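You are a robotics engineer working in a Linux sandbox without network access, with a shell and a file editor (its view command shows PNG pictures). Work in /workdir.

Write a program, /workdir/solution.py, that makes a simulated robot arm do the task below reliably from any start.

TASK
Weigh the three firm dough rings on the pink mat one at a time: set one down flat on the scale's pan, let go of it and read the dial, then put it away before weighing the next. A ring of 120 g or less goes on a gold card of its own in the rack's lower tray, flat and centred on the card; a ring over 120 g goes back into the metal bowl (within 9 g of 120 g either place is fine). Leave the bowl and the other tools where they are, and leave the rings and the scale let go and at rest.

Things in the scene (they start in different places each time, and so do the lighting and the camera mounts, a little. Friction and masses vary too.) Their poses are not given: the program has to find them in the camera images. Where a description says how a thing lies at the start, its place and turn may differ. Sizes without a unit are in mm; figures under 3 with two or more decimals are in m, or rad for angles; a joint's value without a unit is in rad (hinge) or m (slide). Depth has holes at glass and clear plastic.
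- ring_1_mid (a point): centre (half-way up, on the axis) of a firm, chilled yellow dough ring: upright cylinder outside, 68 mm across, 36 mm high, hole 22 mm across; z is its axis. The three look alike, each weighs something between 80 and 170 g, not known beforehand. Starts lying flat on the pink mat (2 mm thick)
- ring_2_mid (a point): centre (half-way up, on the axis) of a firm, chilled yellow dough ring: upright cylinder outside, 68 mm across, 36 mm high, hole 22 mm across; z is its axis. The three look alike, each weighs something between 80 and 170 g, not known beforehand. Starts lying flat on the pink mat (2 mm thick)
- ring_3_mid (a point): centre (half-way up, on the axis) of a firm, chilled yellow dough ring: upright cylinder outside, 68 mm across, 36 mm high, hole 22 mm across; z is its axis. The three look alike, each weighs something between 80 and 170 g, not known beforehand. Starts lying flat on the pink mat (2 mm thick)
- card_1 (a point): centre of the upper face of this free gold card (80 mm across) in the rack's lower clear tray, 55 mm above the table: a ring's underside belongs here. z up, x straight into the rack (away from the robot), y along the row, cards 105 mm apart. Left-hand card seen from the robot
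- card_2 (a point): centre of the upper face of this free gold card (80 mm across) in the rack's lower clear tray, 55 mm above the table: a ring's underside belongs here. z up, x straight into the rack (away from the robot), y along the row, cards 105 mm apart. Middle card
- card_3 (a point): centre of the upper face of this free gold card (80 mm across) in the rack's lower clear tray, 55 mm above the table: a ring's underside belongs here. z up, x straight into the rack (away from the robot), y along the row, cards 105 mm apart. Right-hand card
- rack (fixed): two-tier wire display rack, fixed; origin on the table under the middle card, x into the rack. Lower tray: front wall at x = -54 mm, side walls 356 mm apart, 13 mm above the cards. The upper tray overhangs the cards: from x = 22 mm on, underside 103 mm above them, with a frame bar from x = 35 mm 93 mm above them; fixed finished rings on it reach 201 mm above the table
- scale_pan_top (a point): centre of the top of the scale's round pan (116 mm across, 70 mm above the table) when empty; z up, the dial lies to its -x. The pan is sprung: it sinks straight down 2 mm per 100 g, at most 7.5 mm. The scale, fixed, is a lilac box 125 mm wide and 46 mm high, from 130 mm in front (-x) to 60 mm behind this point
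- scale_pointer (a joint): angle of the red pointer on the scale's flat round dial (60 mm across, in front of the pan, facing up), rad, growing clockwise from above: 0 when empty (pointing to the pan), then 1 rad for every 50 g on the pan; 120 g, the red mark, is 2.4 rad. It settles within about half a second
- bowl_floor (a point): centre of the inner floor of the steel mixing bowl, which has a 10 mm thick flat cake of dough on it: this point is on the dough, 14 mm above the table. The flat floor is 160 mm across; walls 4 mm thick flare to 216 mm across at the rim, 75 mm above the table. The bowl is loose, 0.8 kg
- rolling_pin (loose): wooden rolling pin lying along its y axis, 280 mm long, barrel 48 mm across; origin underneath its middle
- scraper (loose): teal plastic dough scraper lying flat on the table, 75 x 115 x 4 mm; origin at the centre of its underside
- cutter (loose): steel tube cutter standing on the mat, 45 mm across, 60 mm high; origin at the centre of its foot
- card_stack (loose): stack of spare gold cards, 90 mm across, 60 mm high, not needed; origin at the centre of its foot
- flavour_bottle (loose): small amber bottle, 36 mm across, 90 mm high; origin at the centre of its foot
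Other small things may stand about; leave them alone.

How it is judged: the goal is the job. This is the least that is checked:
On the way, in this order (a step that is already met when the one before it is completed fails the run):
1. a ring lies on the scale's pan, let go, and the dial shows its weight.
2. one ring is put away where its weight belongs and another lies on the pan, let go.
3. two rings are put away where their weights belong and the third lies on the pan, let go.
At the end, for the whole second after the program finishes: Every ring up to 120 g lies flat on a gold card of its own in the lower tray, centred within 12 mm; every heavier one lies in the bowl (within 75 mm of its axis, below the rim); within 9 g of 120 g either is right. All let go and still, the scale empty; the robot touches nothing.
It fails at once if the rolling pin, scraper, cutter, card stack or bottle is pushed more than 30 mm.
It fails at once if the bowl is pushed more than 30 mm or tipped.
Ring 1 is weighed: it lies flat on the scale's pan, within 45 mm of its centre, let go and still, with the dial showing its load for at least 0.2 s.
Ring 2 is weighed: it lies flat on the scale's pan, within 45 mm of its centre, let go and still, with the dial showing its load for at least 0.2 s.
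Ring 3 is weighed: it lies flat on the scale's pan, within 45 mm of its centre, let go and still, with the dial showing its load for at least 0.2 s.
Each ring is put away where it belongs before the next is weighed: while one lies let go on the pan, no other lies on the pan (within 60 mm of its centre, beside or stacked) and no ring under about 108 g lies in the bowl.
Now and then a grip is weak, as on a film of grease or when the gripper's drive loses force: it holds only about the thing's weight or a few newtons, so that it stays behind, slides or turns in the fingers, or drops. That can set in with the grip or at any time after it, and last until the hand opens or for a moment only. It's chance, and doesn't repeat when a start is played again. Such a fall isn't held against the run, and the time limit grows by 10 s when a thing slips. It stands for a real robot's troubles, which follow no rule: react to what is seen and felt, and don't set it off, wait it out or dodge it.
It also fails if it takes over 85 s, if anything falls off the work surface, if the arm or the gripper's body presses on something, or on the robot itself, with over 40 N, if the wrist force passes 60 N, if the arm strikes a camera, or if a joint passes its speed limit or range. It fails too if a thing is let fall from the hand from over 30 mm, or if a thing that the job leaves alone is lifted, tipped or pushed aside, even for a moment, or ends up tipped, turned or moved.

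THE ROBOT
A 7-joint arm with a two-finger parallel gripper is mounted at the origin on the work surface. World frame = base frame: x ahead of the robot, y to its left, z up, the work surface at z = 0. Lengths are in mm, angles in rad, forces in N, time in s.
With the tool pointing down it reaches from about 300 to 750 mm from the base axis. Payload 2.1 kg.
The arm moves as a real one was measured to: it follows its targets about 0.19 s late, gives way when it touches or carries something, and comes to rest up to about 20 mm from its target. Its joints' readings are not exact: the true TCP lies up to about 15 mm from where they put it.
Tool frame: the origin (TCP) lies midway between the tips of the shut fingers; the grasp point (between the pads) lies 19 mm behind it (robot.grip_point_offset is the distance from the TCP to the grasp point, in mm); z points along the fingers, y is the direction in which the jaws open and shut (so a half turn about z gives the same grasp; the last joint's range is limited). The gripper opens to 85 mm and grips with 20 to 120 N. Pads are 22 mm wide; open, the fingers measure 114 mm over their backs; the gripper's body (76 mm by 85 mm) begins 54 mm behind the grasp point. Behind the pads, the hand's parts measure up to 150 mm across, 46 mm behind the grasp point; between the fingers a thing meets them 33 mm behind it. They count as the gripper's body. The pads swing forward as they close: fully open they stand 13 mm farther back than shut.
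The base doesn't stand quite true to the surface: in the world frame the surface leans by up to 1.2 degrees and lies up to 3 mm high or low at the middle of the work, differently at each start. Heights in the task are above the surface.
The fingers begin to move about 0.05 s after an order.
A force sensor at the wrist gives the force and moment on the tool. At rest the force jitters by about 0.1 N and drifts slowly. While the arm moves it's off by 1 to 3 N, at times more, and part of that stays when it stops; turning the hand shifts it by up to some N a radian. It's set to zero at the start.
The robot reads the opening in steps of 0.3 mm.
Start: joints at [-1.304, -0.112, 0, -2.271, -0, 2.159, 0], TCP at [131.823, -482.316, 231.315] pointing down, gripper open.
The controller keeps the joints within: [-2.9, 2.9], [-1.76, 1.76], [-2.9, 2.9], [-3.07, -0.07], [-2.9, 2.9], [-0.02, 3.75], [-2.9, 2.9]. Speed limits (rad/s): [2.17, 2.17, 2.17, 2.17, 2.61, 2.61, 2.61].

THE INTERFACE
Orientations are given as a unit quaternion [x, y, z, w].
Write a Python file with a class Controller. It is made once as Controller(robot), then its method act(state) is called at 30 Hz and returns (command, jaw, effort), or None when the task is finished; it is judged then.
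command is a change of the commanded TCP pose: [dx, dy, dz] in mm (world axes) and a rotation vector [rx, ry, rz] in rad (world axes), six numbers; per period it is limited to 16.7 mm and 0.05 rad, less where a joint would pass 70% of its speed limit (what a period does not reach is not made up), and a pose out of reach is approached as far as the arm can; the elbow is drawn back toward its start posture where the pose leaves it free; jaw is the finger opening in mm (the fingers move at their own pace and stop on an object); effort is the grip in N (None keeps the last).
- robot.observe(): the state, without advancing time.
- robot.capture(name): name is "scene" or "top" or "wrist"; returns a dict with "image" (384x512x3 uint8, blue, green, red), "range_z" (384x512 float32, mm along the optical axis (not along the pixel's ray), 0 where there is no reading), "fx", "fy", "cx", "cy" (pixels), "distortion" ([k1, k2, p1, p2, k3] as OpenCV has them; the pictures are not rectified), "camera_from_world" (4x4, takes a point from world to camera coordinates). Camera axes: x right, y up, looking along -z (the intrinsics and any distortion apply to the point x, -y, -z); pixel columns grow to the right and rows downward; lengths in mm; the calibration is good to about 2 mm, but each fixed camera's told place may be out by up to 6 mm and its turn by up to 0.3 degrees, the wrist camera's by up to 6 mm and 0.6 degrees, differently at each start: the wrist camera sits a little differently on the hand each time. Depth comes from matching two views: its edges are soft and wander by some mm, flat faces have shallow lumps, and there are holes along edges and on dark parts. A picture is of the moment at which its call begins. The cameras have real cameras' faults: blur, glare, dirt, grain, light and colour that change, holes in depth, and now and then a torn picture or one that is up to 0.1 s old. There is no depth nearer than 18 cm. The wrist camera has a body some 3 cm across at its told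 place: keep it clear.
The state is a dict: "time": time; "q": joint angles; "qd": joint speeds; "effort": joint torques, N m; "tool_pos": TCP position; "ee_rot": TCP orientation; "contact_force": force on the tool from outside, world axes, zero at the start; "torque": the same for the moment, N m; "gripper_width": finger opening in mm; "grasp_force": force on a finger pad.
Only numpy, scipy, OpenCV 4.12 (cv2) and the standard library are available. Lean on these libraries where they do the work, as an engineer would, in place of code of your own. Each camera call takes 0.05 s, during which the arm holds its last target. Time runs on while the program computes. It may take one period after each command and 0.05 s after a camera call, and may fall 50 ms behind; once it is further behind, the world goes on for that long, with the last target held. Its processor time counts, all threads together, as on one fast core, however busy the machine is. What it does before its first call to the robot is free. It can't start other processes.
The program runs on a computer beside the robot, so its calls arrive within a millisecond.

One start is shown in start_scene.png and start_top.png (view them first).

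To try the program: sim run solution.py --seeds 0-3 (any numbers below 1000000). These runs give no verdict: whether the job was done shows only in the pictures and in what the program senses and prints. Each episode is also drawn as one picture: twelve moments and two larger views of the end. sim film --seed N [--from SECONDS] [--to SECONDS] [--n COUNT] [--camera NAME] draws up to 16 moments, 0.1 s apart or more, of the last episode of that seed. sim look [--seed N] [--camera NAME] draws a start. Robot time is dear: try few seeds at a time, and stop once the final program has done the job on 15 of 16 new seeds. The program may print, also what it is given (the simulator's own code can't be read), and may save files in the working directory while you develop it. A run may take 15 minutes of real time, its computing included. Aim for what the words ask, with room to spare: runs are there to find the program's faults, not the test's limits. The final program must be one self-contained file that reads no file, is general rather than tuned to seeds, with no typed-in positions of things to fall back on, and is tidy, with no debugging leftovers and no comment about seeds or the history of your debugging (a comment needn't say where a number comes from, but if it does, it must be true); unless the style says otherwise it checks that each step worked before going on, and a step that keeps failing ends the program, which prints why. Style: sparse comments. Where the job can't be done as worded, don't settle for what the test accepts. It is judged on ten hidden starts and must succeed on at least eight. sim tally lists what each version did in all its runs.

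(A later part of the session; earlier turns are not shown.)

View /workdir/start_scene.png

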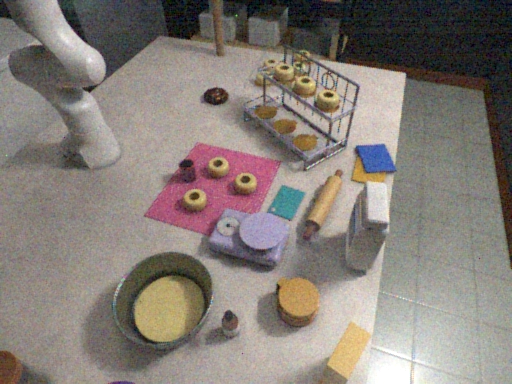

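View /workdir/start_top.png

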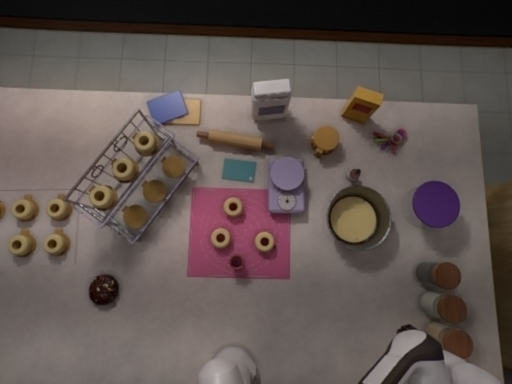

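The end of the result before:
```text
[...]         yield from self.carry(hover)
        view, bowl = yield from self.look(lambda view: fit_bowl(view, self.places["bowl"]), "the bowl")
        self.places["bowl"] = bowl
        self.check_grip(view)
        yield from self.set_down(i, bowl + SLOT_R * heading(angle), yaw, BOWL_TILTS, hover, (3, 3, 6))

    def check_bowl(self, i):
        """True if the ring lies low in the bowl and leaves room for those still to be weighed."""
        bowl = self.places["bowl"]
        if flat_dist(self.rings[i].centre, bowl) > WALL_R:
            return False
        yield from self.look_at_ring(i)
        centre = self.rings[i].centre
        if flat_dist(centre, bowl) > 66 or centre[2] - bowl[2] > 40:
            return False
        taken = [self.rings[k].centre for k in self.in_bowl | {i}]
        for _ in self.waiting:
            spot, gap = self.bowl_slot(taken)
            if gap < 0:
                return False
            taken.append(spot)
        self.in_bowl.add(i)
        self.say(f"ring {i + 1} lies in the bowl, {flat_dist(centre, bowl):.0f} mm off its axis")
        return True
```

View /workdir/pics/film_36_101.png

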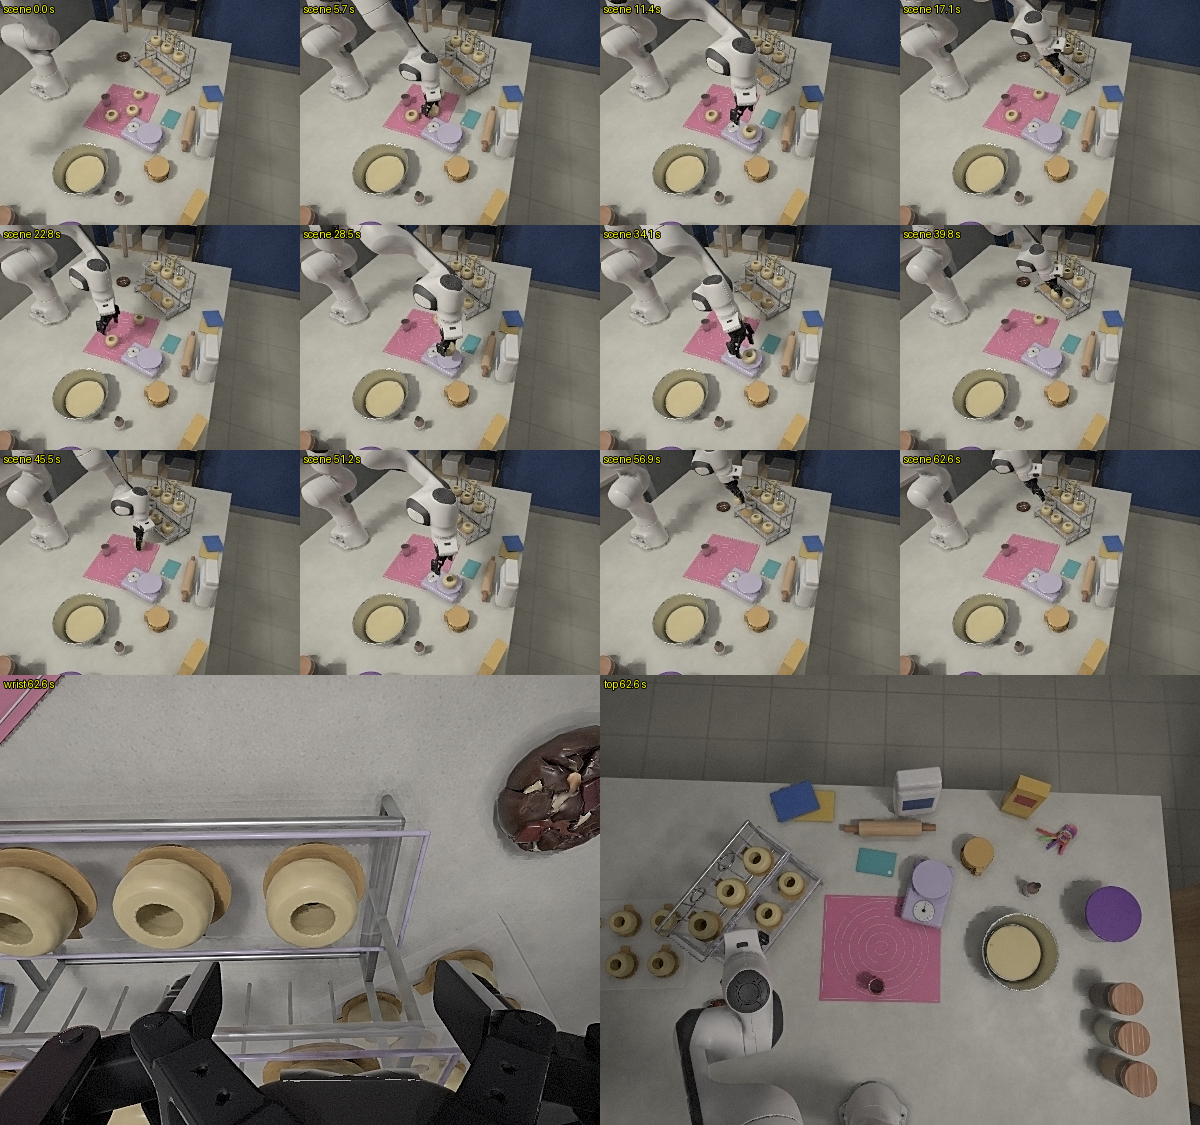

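```bash
cd /workdir && cat > ends.py <<'E'
import cv2,numpy as np,sys,glob,os
rows=[]
for s in sys.argv[1:]:
    f=max(glob.glob(f'pics/film_*_{s}.png'),key=os.path.getmtime)
    i=cv2.imread(f)
    col=np.vstack([i[:225,:300],i[450:675,900:]])
    r=np.hstack([col,i[675:]])
    cv2.putText(r,s,(310,40),0,1,(0,0,255),2)
    rows.append(r)
cv2.imwrite('m.png',np.vstack(rows))
E
python3 ends.py 100 102 103; sim run solution.py --seeds 104-107
```

View /workdir/m.png

```text
seed 104: ran (57.97 s, 0.05 s of it while the program computed)
  peaks (forces smoothed over 0.04 s; joint_speed as a share of its limit): {'wrist_N': 8.59, 'joint_speed': 0.6}
  printed:
     11.9 s  ring 3 weighs 112 g
     21.4 s  ring 3 lies on card 3, 3.4 mm off its centre
     31.0 s  ring 2 weighs 121 g
     38.6 s  ring 2 lies in the bowl, 46 mm off its axis
     49.0 s  ring 1 weighs 155 g
     56.6 s  ring 1 lies in the bowl, 46 mm off its axis
     56.6 s  all three rings are weighed and put away
seed 105: ran (59.0 s, 0.05 s of it while the program computed)
  peaks (forces smoothed over 0.04 s; joint_speed as a share of its limit): {'wrist_N': 5.45, 'joint_speed': 0.61}
  printed:
     11.9 s  ring 2 weighs 158 g
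     19.6 s  ring 2 lies in the bowl, 46 mm off its axis
     28.9 s  ring 3 weighs 98 g
     38.0 s  ring 3 lies on card 3, 3.1 mm off its centre
     47.9 s  ring 1 weighs 112 g
     57.6 s  ring 1 lies on card 2, 2.1 mm off its centre
     57.6 s  all three rings are weighed and put away
seed 106: ran (58.7 s, 0.05 s of it while the program computed)
  peaks (forces smoothed over 0.04 s; joint_speed as a share of its limit): {'wrist_N': 7.6, 'joint_speed': 0.59}
  printed:
     11.6 s  ring 2 weighs 158 g
     14.0 s  the grip is weak; gripping anew
     20.4 s  ring 2 lies in the bowl, 42 mm off its axis
     29.8 s  ring 1 weighs 111 g
     33.4 s  the grip is weak; gripping anew
     40.3 s  ring 1 lies on card 3, 5.3 mm off its centre
     50.0 s  ring 3 weighs 150 g
     57.4 s  ring 3 lies in the bowl, 46 mm off its axis
     57.4 s  all three rings are weighed and put away
seed 107: ran (57.37 s, 0.05 s of it while the program computed)
  peaks (forces smoothed over 0.04 s; joint_speed as a share of its limit): {'wrist_N': 7.18, 'joint_speed': 0.55}
  printed:
     11.5 s  ring 1 weighs 124 g
     19.4 s  ring 1 lies in the bowl, 45 mm off its axis
     28.5 s  ring 3 weighs 126 g
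     36.4 s  ring 3 lies in the bowl, 44 mm off its axis
     46.6 s  ring 2 weighs 117 g
     56.0 s  ring 2 lies on card 3, 5.3 mm off its centre
     56.0 s  all three rings are weighed and put away
seed 104 drawn, picture: /workdir/pics/film_40_104.png
seed 105 drawn, picture: /workdir/pics/film_40_105.png
seed 106 drawn, picture: /workdir/pics/film_40_106.png
seed 107 drawn, picture: /workdir/pics/film_40_107.png
4 run
```

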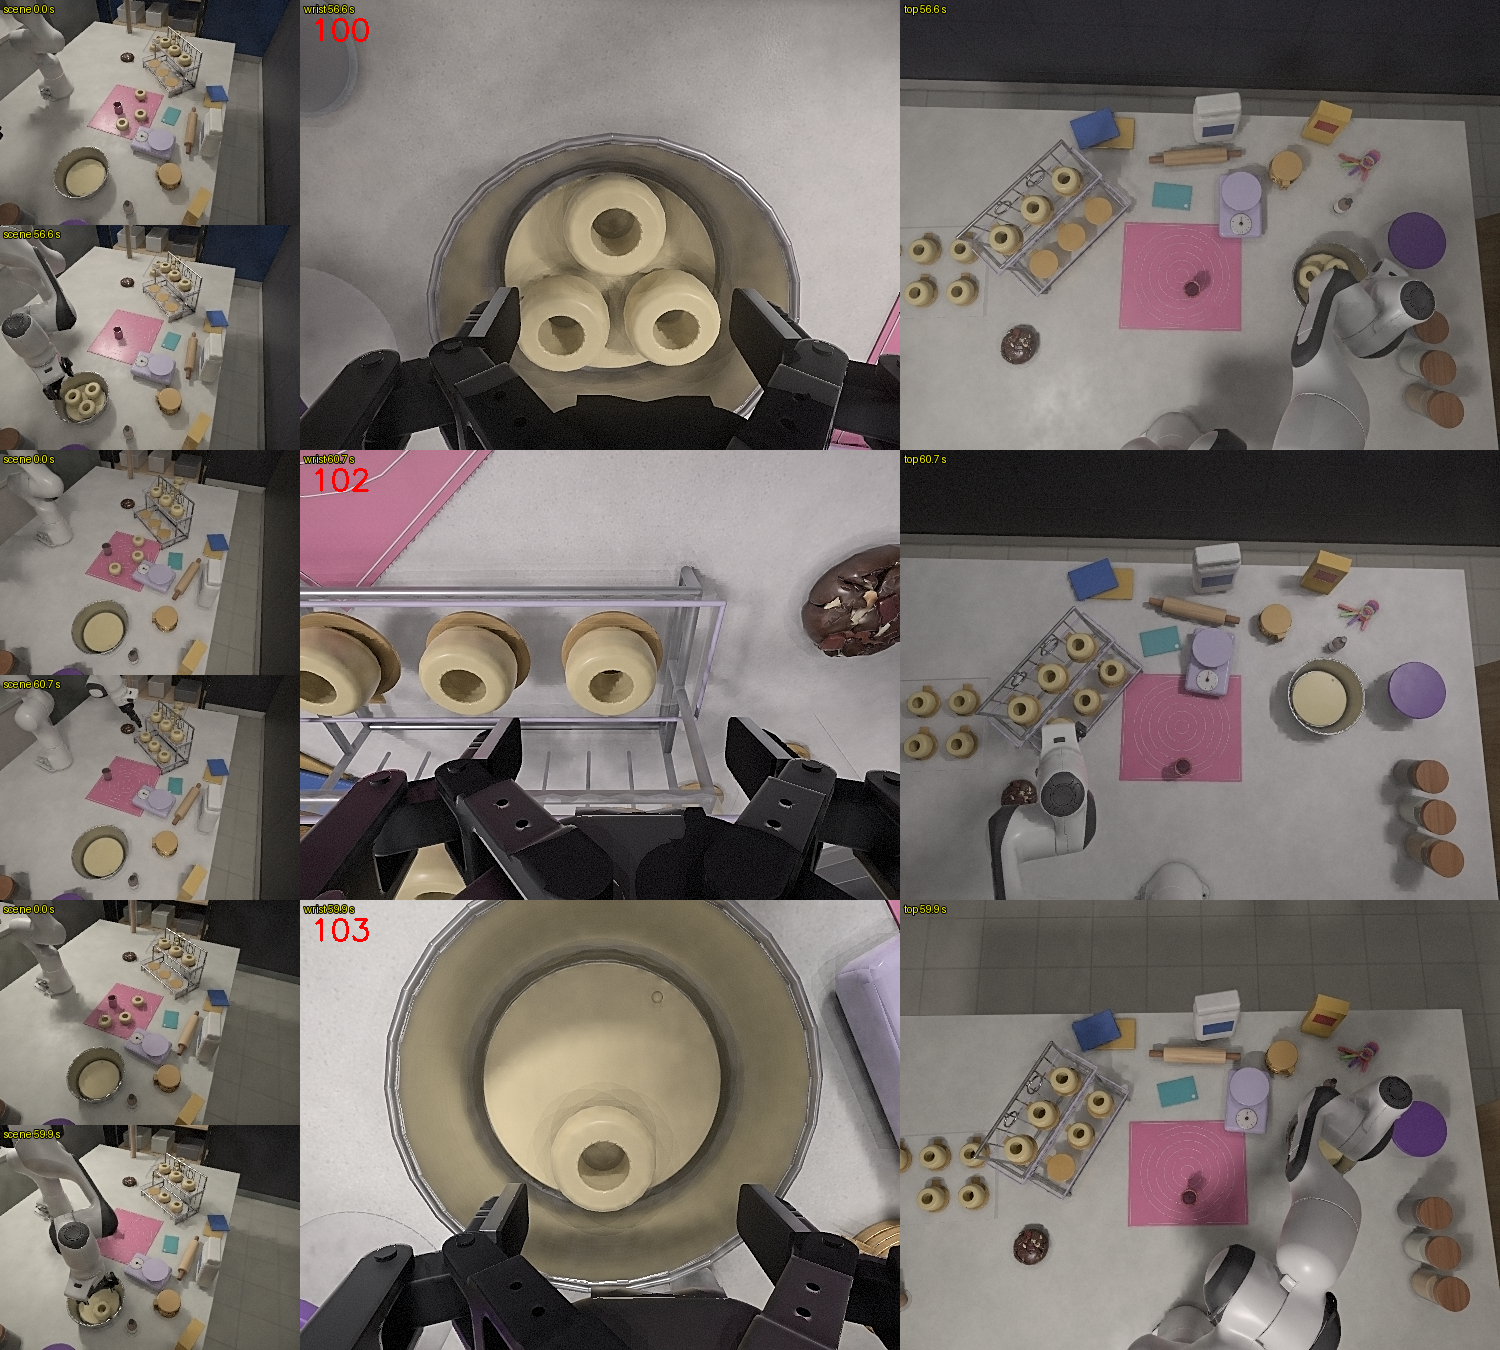

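```bash
cd /workdir && python3 ends.py 104 105 106 107; sim run solution.py --seeds 108-111
```

View /workdir/m.png

```text
seed 108: ran (59.4 s, 0.05 s of it while the program computed)
  peaks (forces smoothed over 0.04 s; joint_speed as a share of its limit): {'wrist_N': 8.73, 'joint_speed': 0.6}
  printed:
     12.0 s  ring 3 weighs 122 g
     14.5 s  the grip is weak; gripping anew
     21.1 s  ring 3 lies in the bowl, 45 mm off its axis
     30.7 s  ring 1 weighs 133 g
     38.3 s  ring 1 lies in the bowl, 48 mm off its axis
     48.6 s  ring 2 weighs 92 g
     58.0 s  ring 2 lies on card 3, 4.0 mm off its centre
     58.0 s  all three rings are weighed and put away
seed 109: ran (59.25 s)
  peaks (forces smoothed over 0.04 s; joint_speed as a share of its limit): {'wrist_N': 7.91, 'joint_speed': 0.6}
  printed:
     11.6 s  ring 1 weighs 112 g
     21.0 s  ring 1 lies on card 3, 2.1 mm off its centre
     30.5 s  ring 3 weighs 154 g
     37.5 s  ring 3 lies in the bowl, 43 mm off its axis
     48.0 s  ring 2 weighs 119 g
     57.9 s  ring 2 lies on card 2, 1.8 mm off its centre
     57.9 s  all three rings are weighed and put away
seed 110: ran (58.5 s, 0.05 s of it while the program computed)
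  peaks (forces smoothed over 0.04 s; joint_speed as a share of its limit): {'wrist_N': 8.36, 'joint_speed': 0.56}
  printed:
     11.5 s  ring 3 weighs 96 g
     21.3 s  ring 3 lies on card 3, 3.2 mm off its centre
     30.7 s  ring 2 weighs 106 g
     40.2 s  ring 2 lies on card 2, 3.5 mm off its centre
     49.5 s  ring 1 weighs 157 g
     57.1 s  ring 1 lies in the bowl, 47 mm off its axis
     57.1 s  all three rings are weighed and put away
seed 111: ran (57.54 s, 0.06 s of it while the program computed)
  peaks (forces smoothed over 0.04 s; joint_speed as a share of its limit): {'wrist_N': 8.14, 'joint_speed': 0.6}
  printed:
     11.8 s  ring 1 weighs 151 g
     19.3 s  ring 1 lies in the bowl, 48 mm off its axis
     28.9 s  ring 3 weighs 91 g
     38.2 s  ring 3 lies on card 3, 3.4 mm off its centre
     48.0 s  ring 2 weighs 129 g
     56.2 s  ring 2 lies in the bowl, 45 mm off its axis
     56.2 s  all three rings are weighed and put away
seed 108 drawn, picture: /workdir/pics/film_44_108.png
seed 109 drawn, picture: /workdir/pics/film_44_109.png
seed 110 drawn, picture: /workdir/pics/film_44_110.png
seed 111 drawn, picture: /workdir/pics/film_44_111.png
4 run
```

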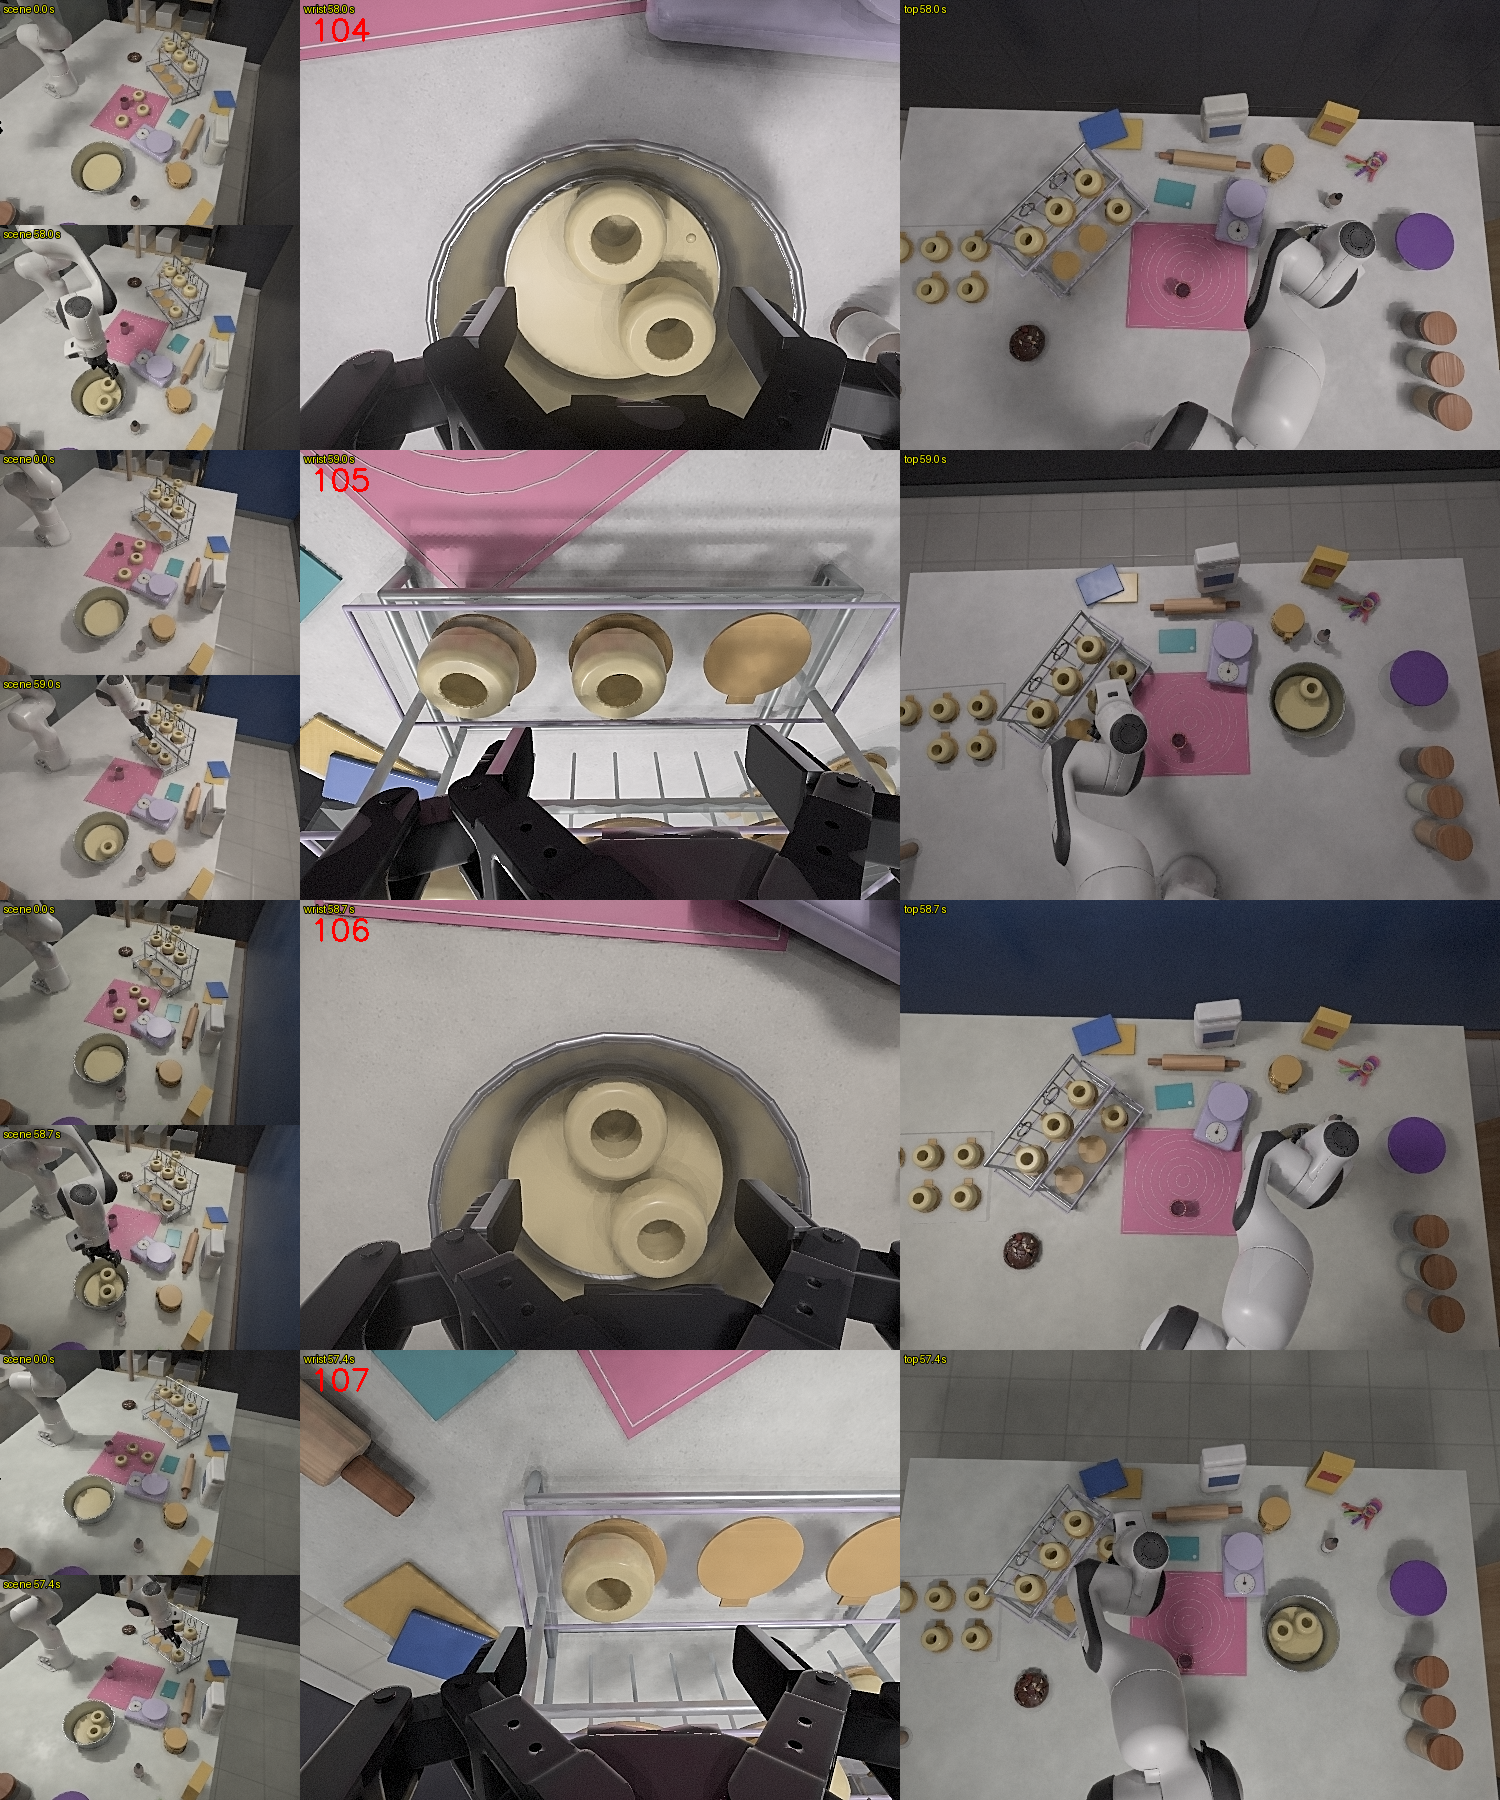

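```bash
cd /workdir && python3 ends.py 108 109 110 111; sim run solution.py --seeds 112-115
```

View /workdir/m.png

```text
seed 112: ran (57.61 s, 0.06 s of it while the program computed)
  peaks (forces smoothed over 0.04 s; joint_speed as a share of its limit): {'wrist_N': 7.87, 'joint_speed': 0.6}
  printed:
     11.9 s  ring 1 weighs 108 g
     21.4 s  ring 1 lies on card 3, 3.9 mm off its centre
     31.1 s  ring 3 weighs 171 g
     38.6 s  ring 3 lies in the bowl, 45 mm off its axis
     49.0 s  ring 2 weighs 155 g
     56.3 s  ring 2 lies in the bowl, 47 mm off its axis
     56.3 s  all three rings are weighed and put away
seed 113: ran (55.97 s, 0.05 s of it while the program computed)
  peaks (forces smoothed over 0.04 s; joint_speed as a share of its limit): {'wrist_N': 7.58, 'joint_speed': 0.6}
  printed:
     12.0 s  ring 1 weighs 149 g
     19.9 s  ring 1 lies in the bowl, 45 mm off its axis
     29.4 s  ring 2 weighs 130 g
     36.9 s  ring 2 lies in the bowl, 48 mm off its axis
     47.0 s  ring 3 weighs 132 g
     54.6 s  ring 3 lies in the bowl, 46 mm off its axis
     54.6 s  all three rings are weighed and put away
seed 114: ran (59.8 s, 0.05 s of it while the program computed)
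  peaks (forces smoothed over 0.04 s; joint_speed as a share of its limit): {'wrist_N': 8.82, 'joint_speed': 0.59}
  printed:
     11.9 s  ring 2 weighs 123 g
     14.3 s  the grip is weak; gripping anew
     17.1 s  the ring has slid 7 mm and turned 0 deg in the fingers
     20.4 s  ring 2 lies in the bowl, 48 mm off its axis
     29.6 s  ring 1 weighs 131 g
     37.3 s  ring 1 lies in the bowl, 46 mm off its axis
     42.4 s  the grip is weak; gripping anew
     49.1 s  ring 3 weighs 96 g
     58.5 s  ring 3 lies on card 3, 3.9 mm off its centre
     58.5 s  all three rings are weighed and put away
seed 115: ran (59.1 s, 0.05 s of it while the program computed)
  peaks (forces smoothed over 0.04 s; joint_speed as a share of its limit): {'wrist_N': 7.86, 'joint_speed': 0.57}
  printed:
     11.4 s  ring 2 weighs 118 g
     21.0 s  ring 2 lies on card 3, 4.5 mm off its centre
     30.4 s  ring 3 weighs 143 g
     38.0 s  ring 3 lies in the bowl, 44 mm off its axis
     47.9 s  ring 1 weighs 110 g
     57.8 s  ring 1 lies on card 2, 4.3 mm off its centre
     57.8 s  all three rings are weighed and put away
seed 112 drawn, picture: /workdir/pics/film_48_112.png
seed 113 drawn, picture: /workdir/pics/film_48_113.png
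seed 114 drawn, picture: /workdir/pics/film_48_114.png
seed 115 drawn, picture: /workdir/pics/film_48_115.png
4 run
```

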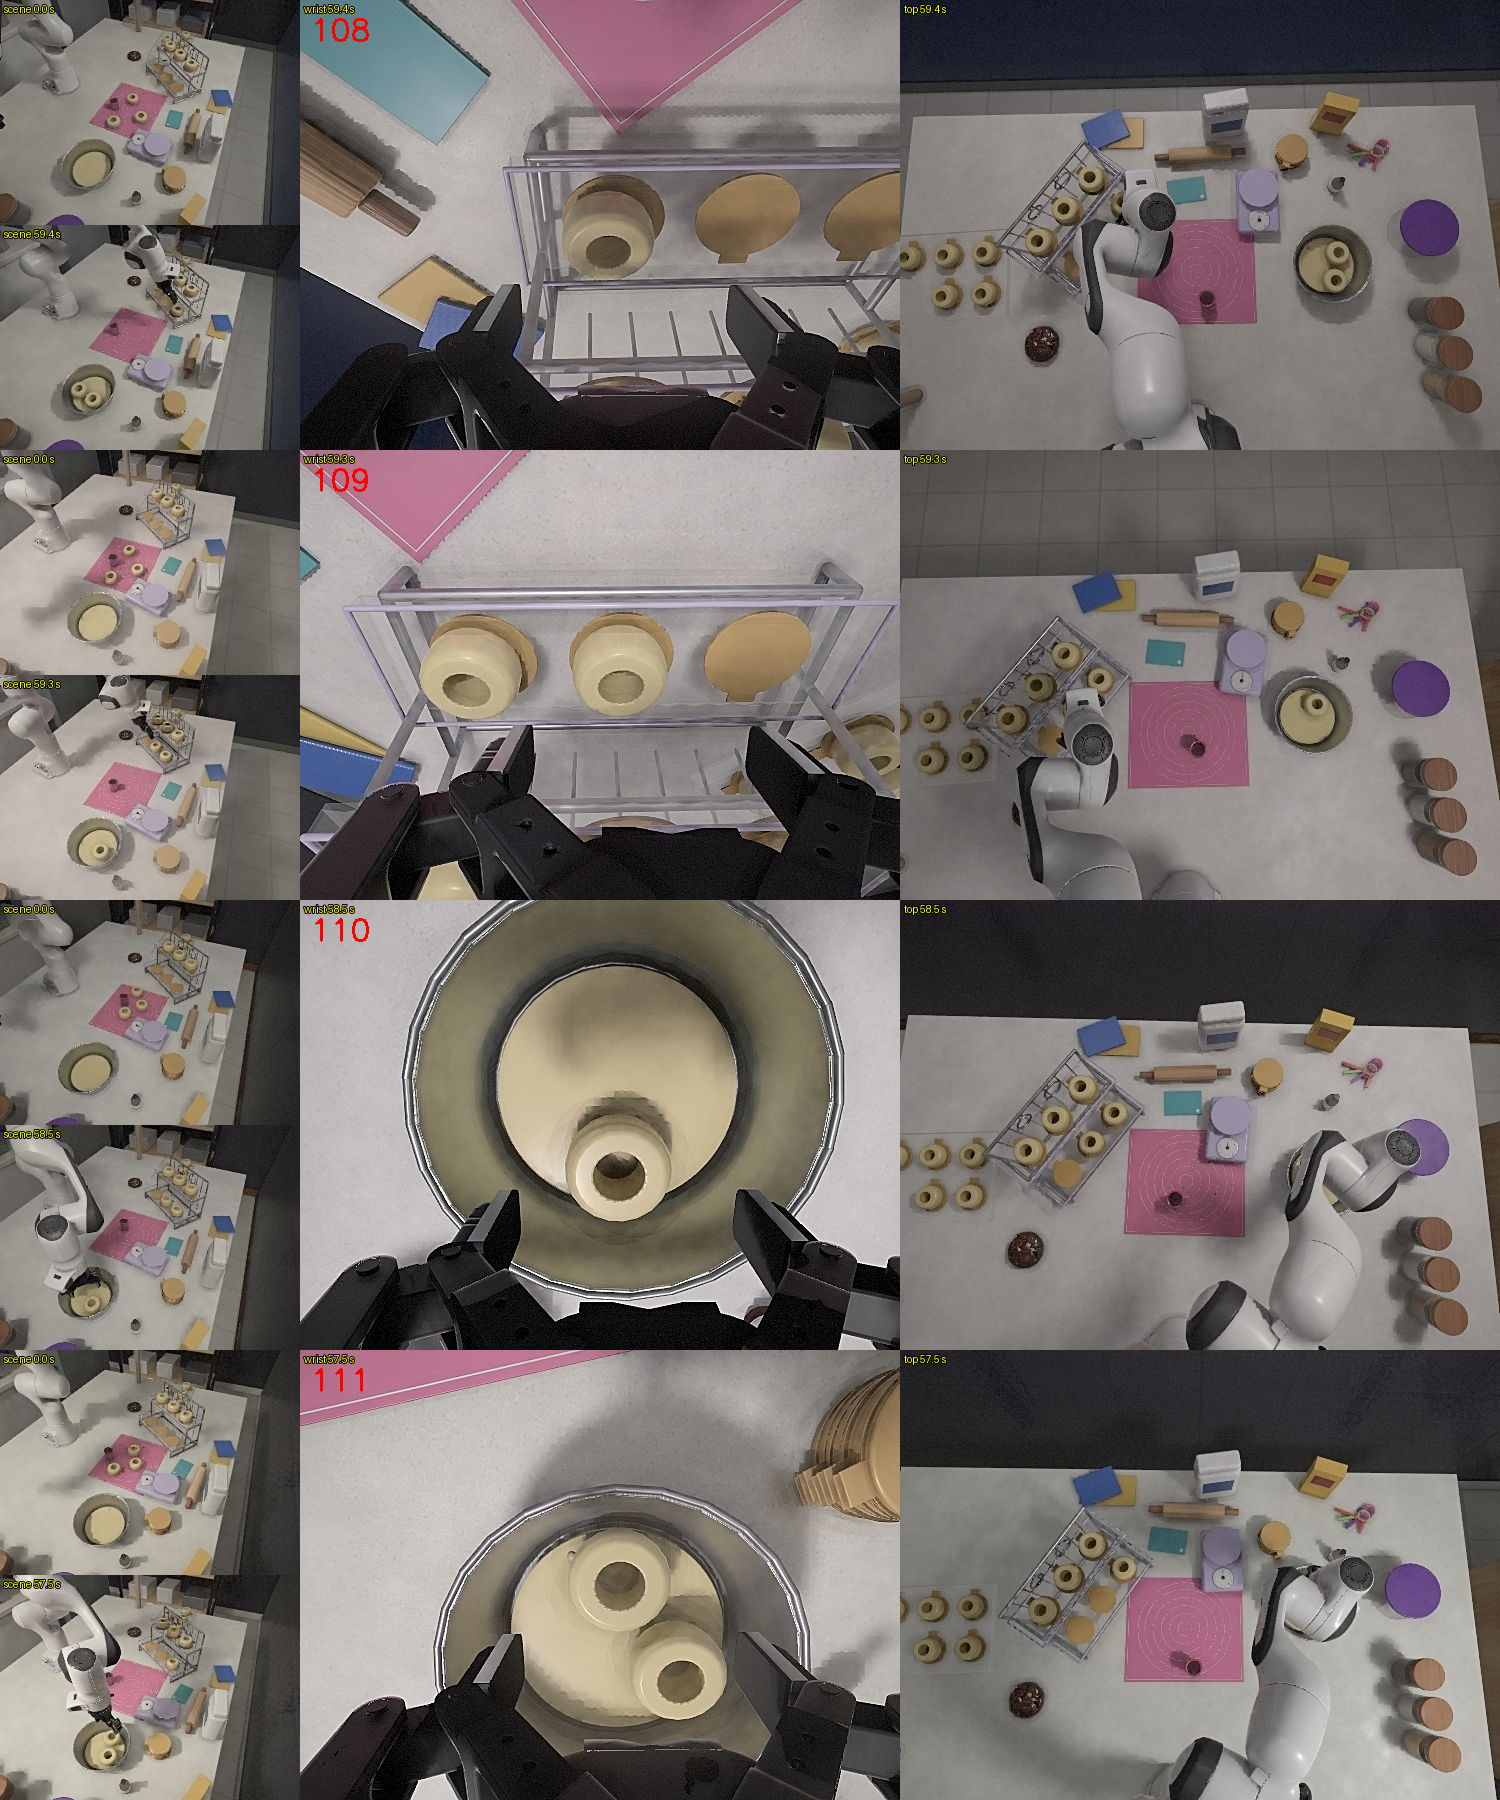

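```bash
cd /workdir && python3 ends.py 112 113 114 115; sim tally; grep -nE "open\(|pickle|seed|import " solution.py; wc -l solution.py
```

View /workdir/m.png

```text
version 1, probe.py: 1 runs, on seeds 1; peak wrist force 1 N, highest fall 0 mm, largest shift of a thing to be left alone 0 mm
version 2, probe2.py: 14 runs, on seeds 0-13; peak wrist force 0 N, highest fall 0 mm, largest shift of a thing to be left alone 0 mm
version 3, dev.py: 1 runs, on seeds 1; peak wrist force 12 N, highest fall 0 mm, largest shift of a thing to be left alone 0 mm
version 4, dev.py: 1 runs, on seeds 1; peak wrist force 12 N, highest fall 3 mm, largest shift of a thing to be left alone 0 mm
version 5, dev.py: 5 runs, on seeds 1-5; peak wrist force 38 N, highest fall 2 mm, largest shift of a thing to be left alone 0 mm
version 6, dev.py: 2 runs, on seeds 2,4; peak wrist force 8 N, highest fall 0 mm, largest shift of a thing to be left alone 0 mm
version 7, dev.py: 4 runs, on seeds 4-7; peak wrist force 8 N, highest fall 0 mm, largest shift of a thing to be left alone 0 mm
version 8, dev_inj7.py: 1 runs, on seeds 7; peak wrist force 8 N, highest fall 35 mm, largest shift of a thing to be left alone 0 mm
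version 9, dev_inj4.py: 1 runs, on seeds 4; peak wrist force 23 N, highest fall 66 mm, largest shift of a thing to be left alone 0 mm
version 10, dev_inj6.py: 1 runs, on seeds 6; peak wrist force 23 N, highest fall 0 mm, largest shift of a thing to be left alone 0 mm
version 11, dev_inj4.py: 1 runs, on seeds 4; peak wrist force 9 N, highest fall 53 mm, largest shift of a thing to be left alone 0 mm
version 12, solution.py as it stands: 16 runs, on seeds 100-115; peak wrist force 9 N, highest fall 0 mm, largest shift of a thing to be left alone 0 mm
2:import itertools
3:from collections import deque, namedtuple
5:import cv2
6:import numpy as np
7:from scipy.optimize import least_squares
8:from scipy.spatial import cKDTree
9:from scipy.spatial.transform import Rotation
580:    def open(self):
593:            yield from self.open()
663:                yield from arm.open()
911:                yield from arm.open()
929:        yield from arm.open()
1054 solution.py
```

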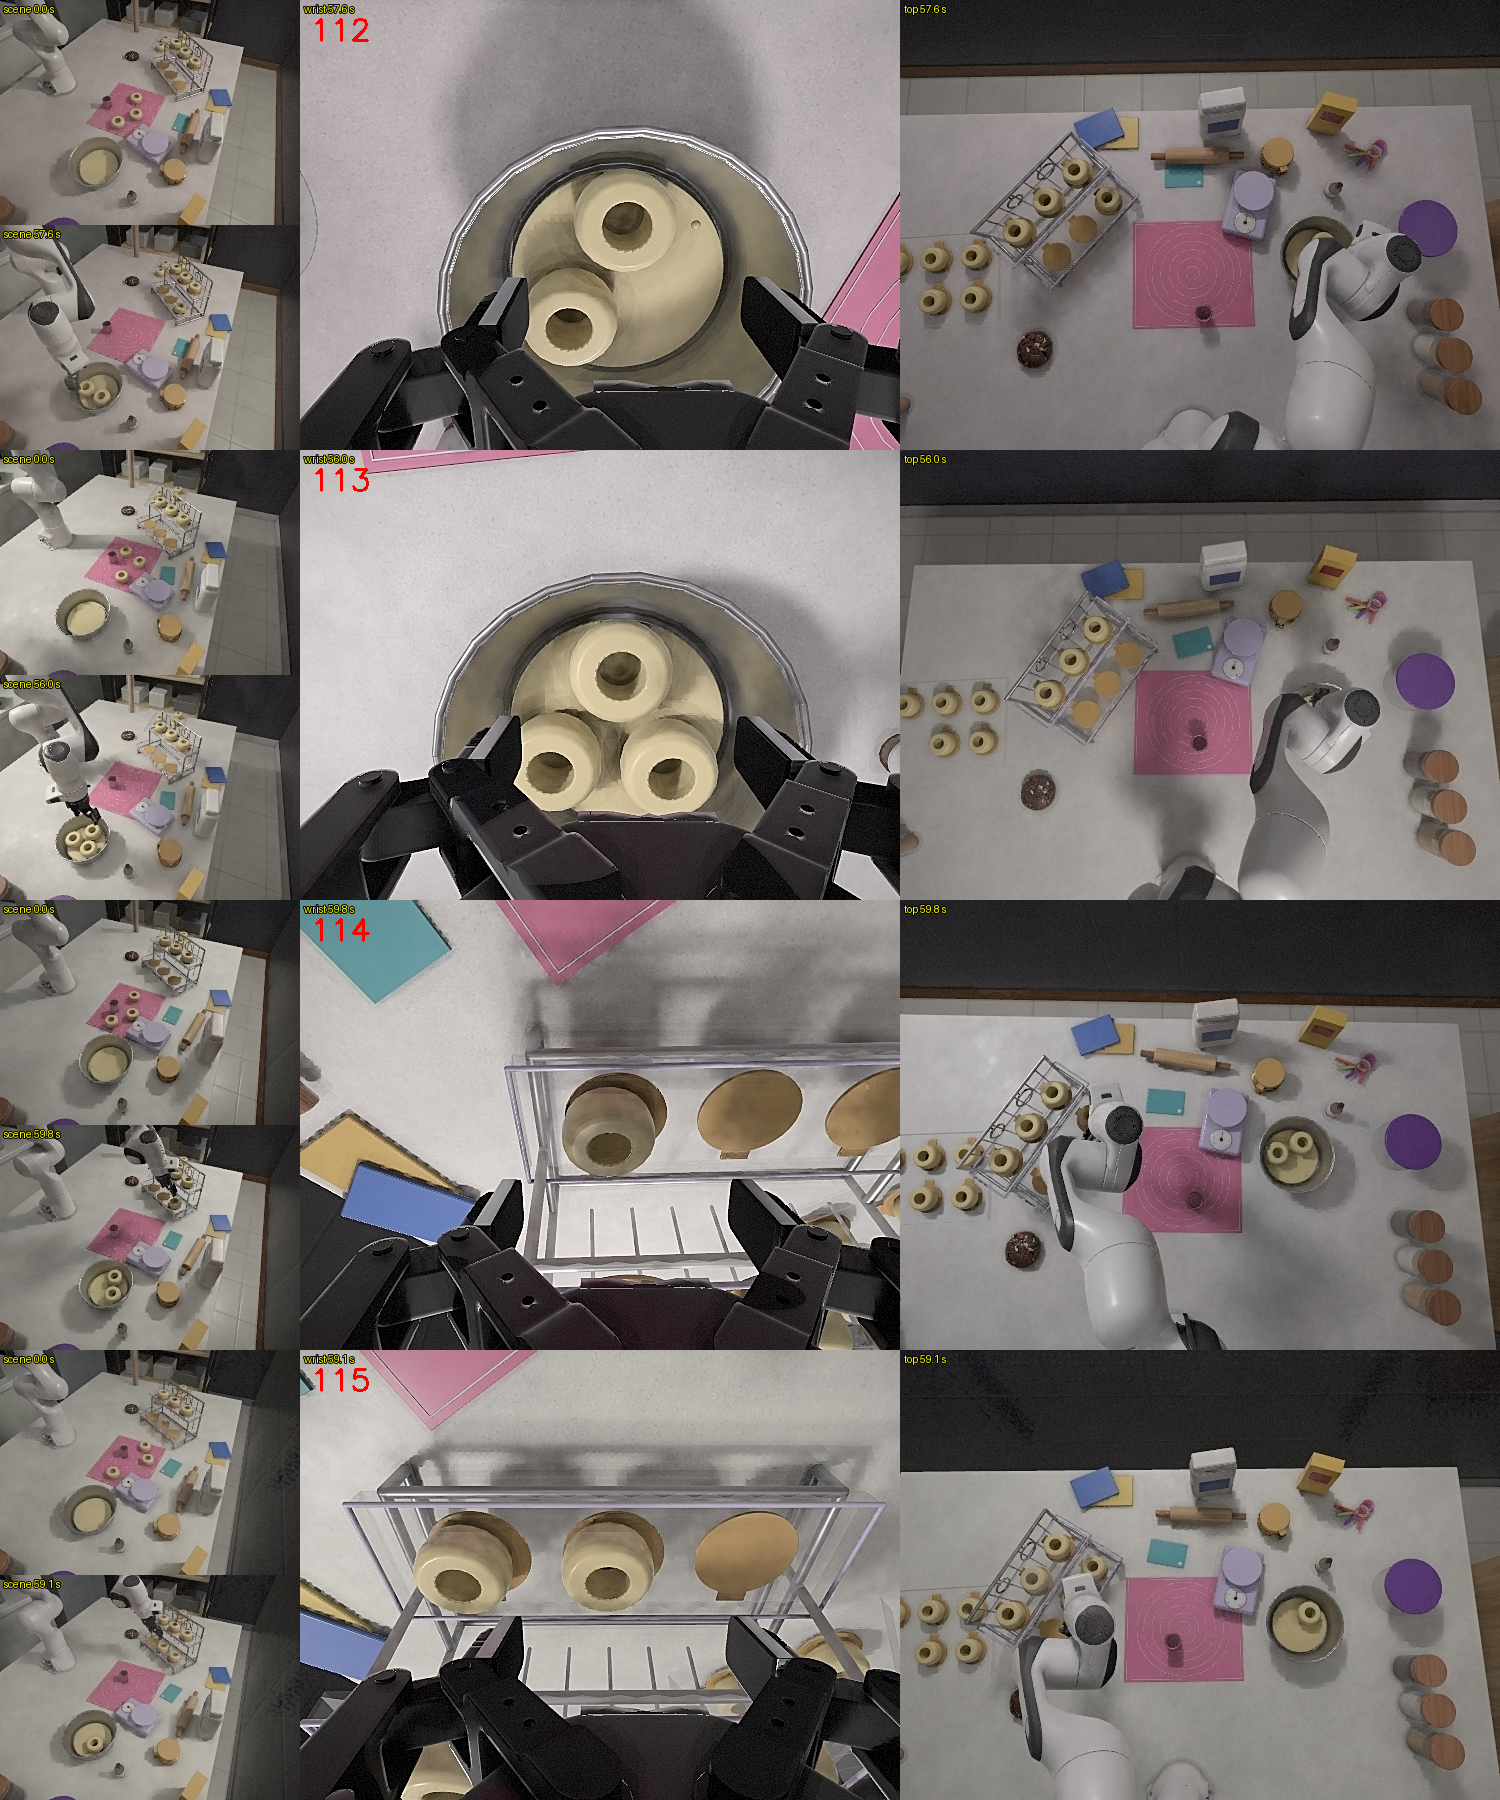

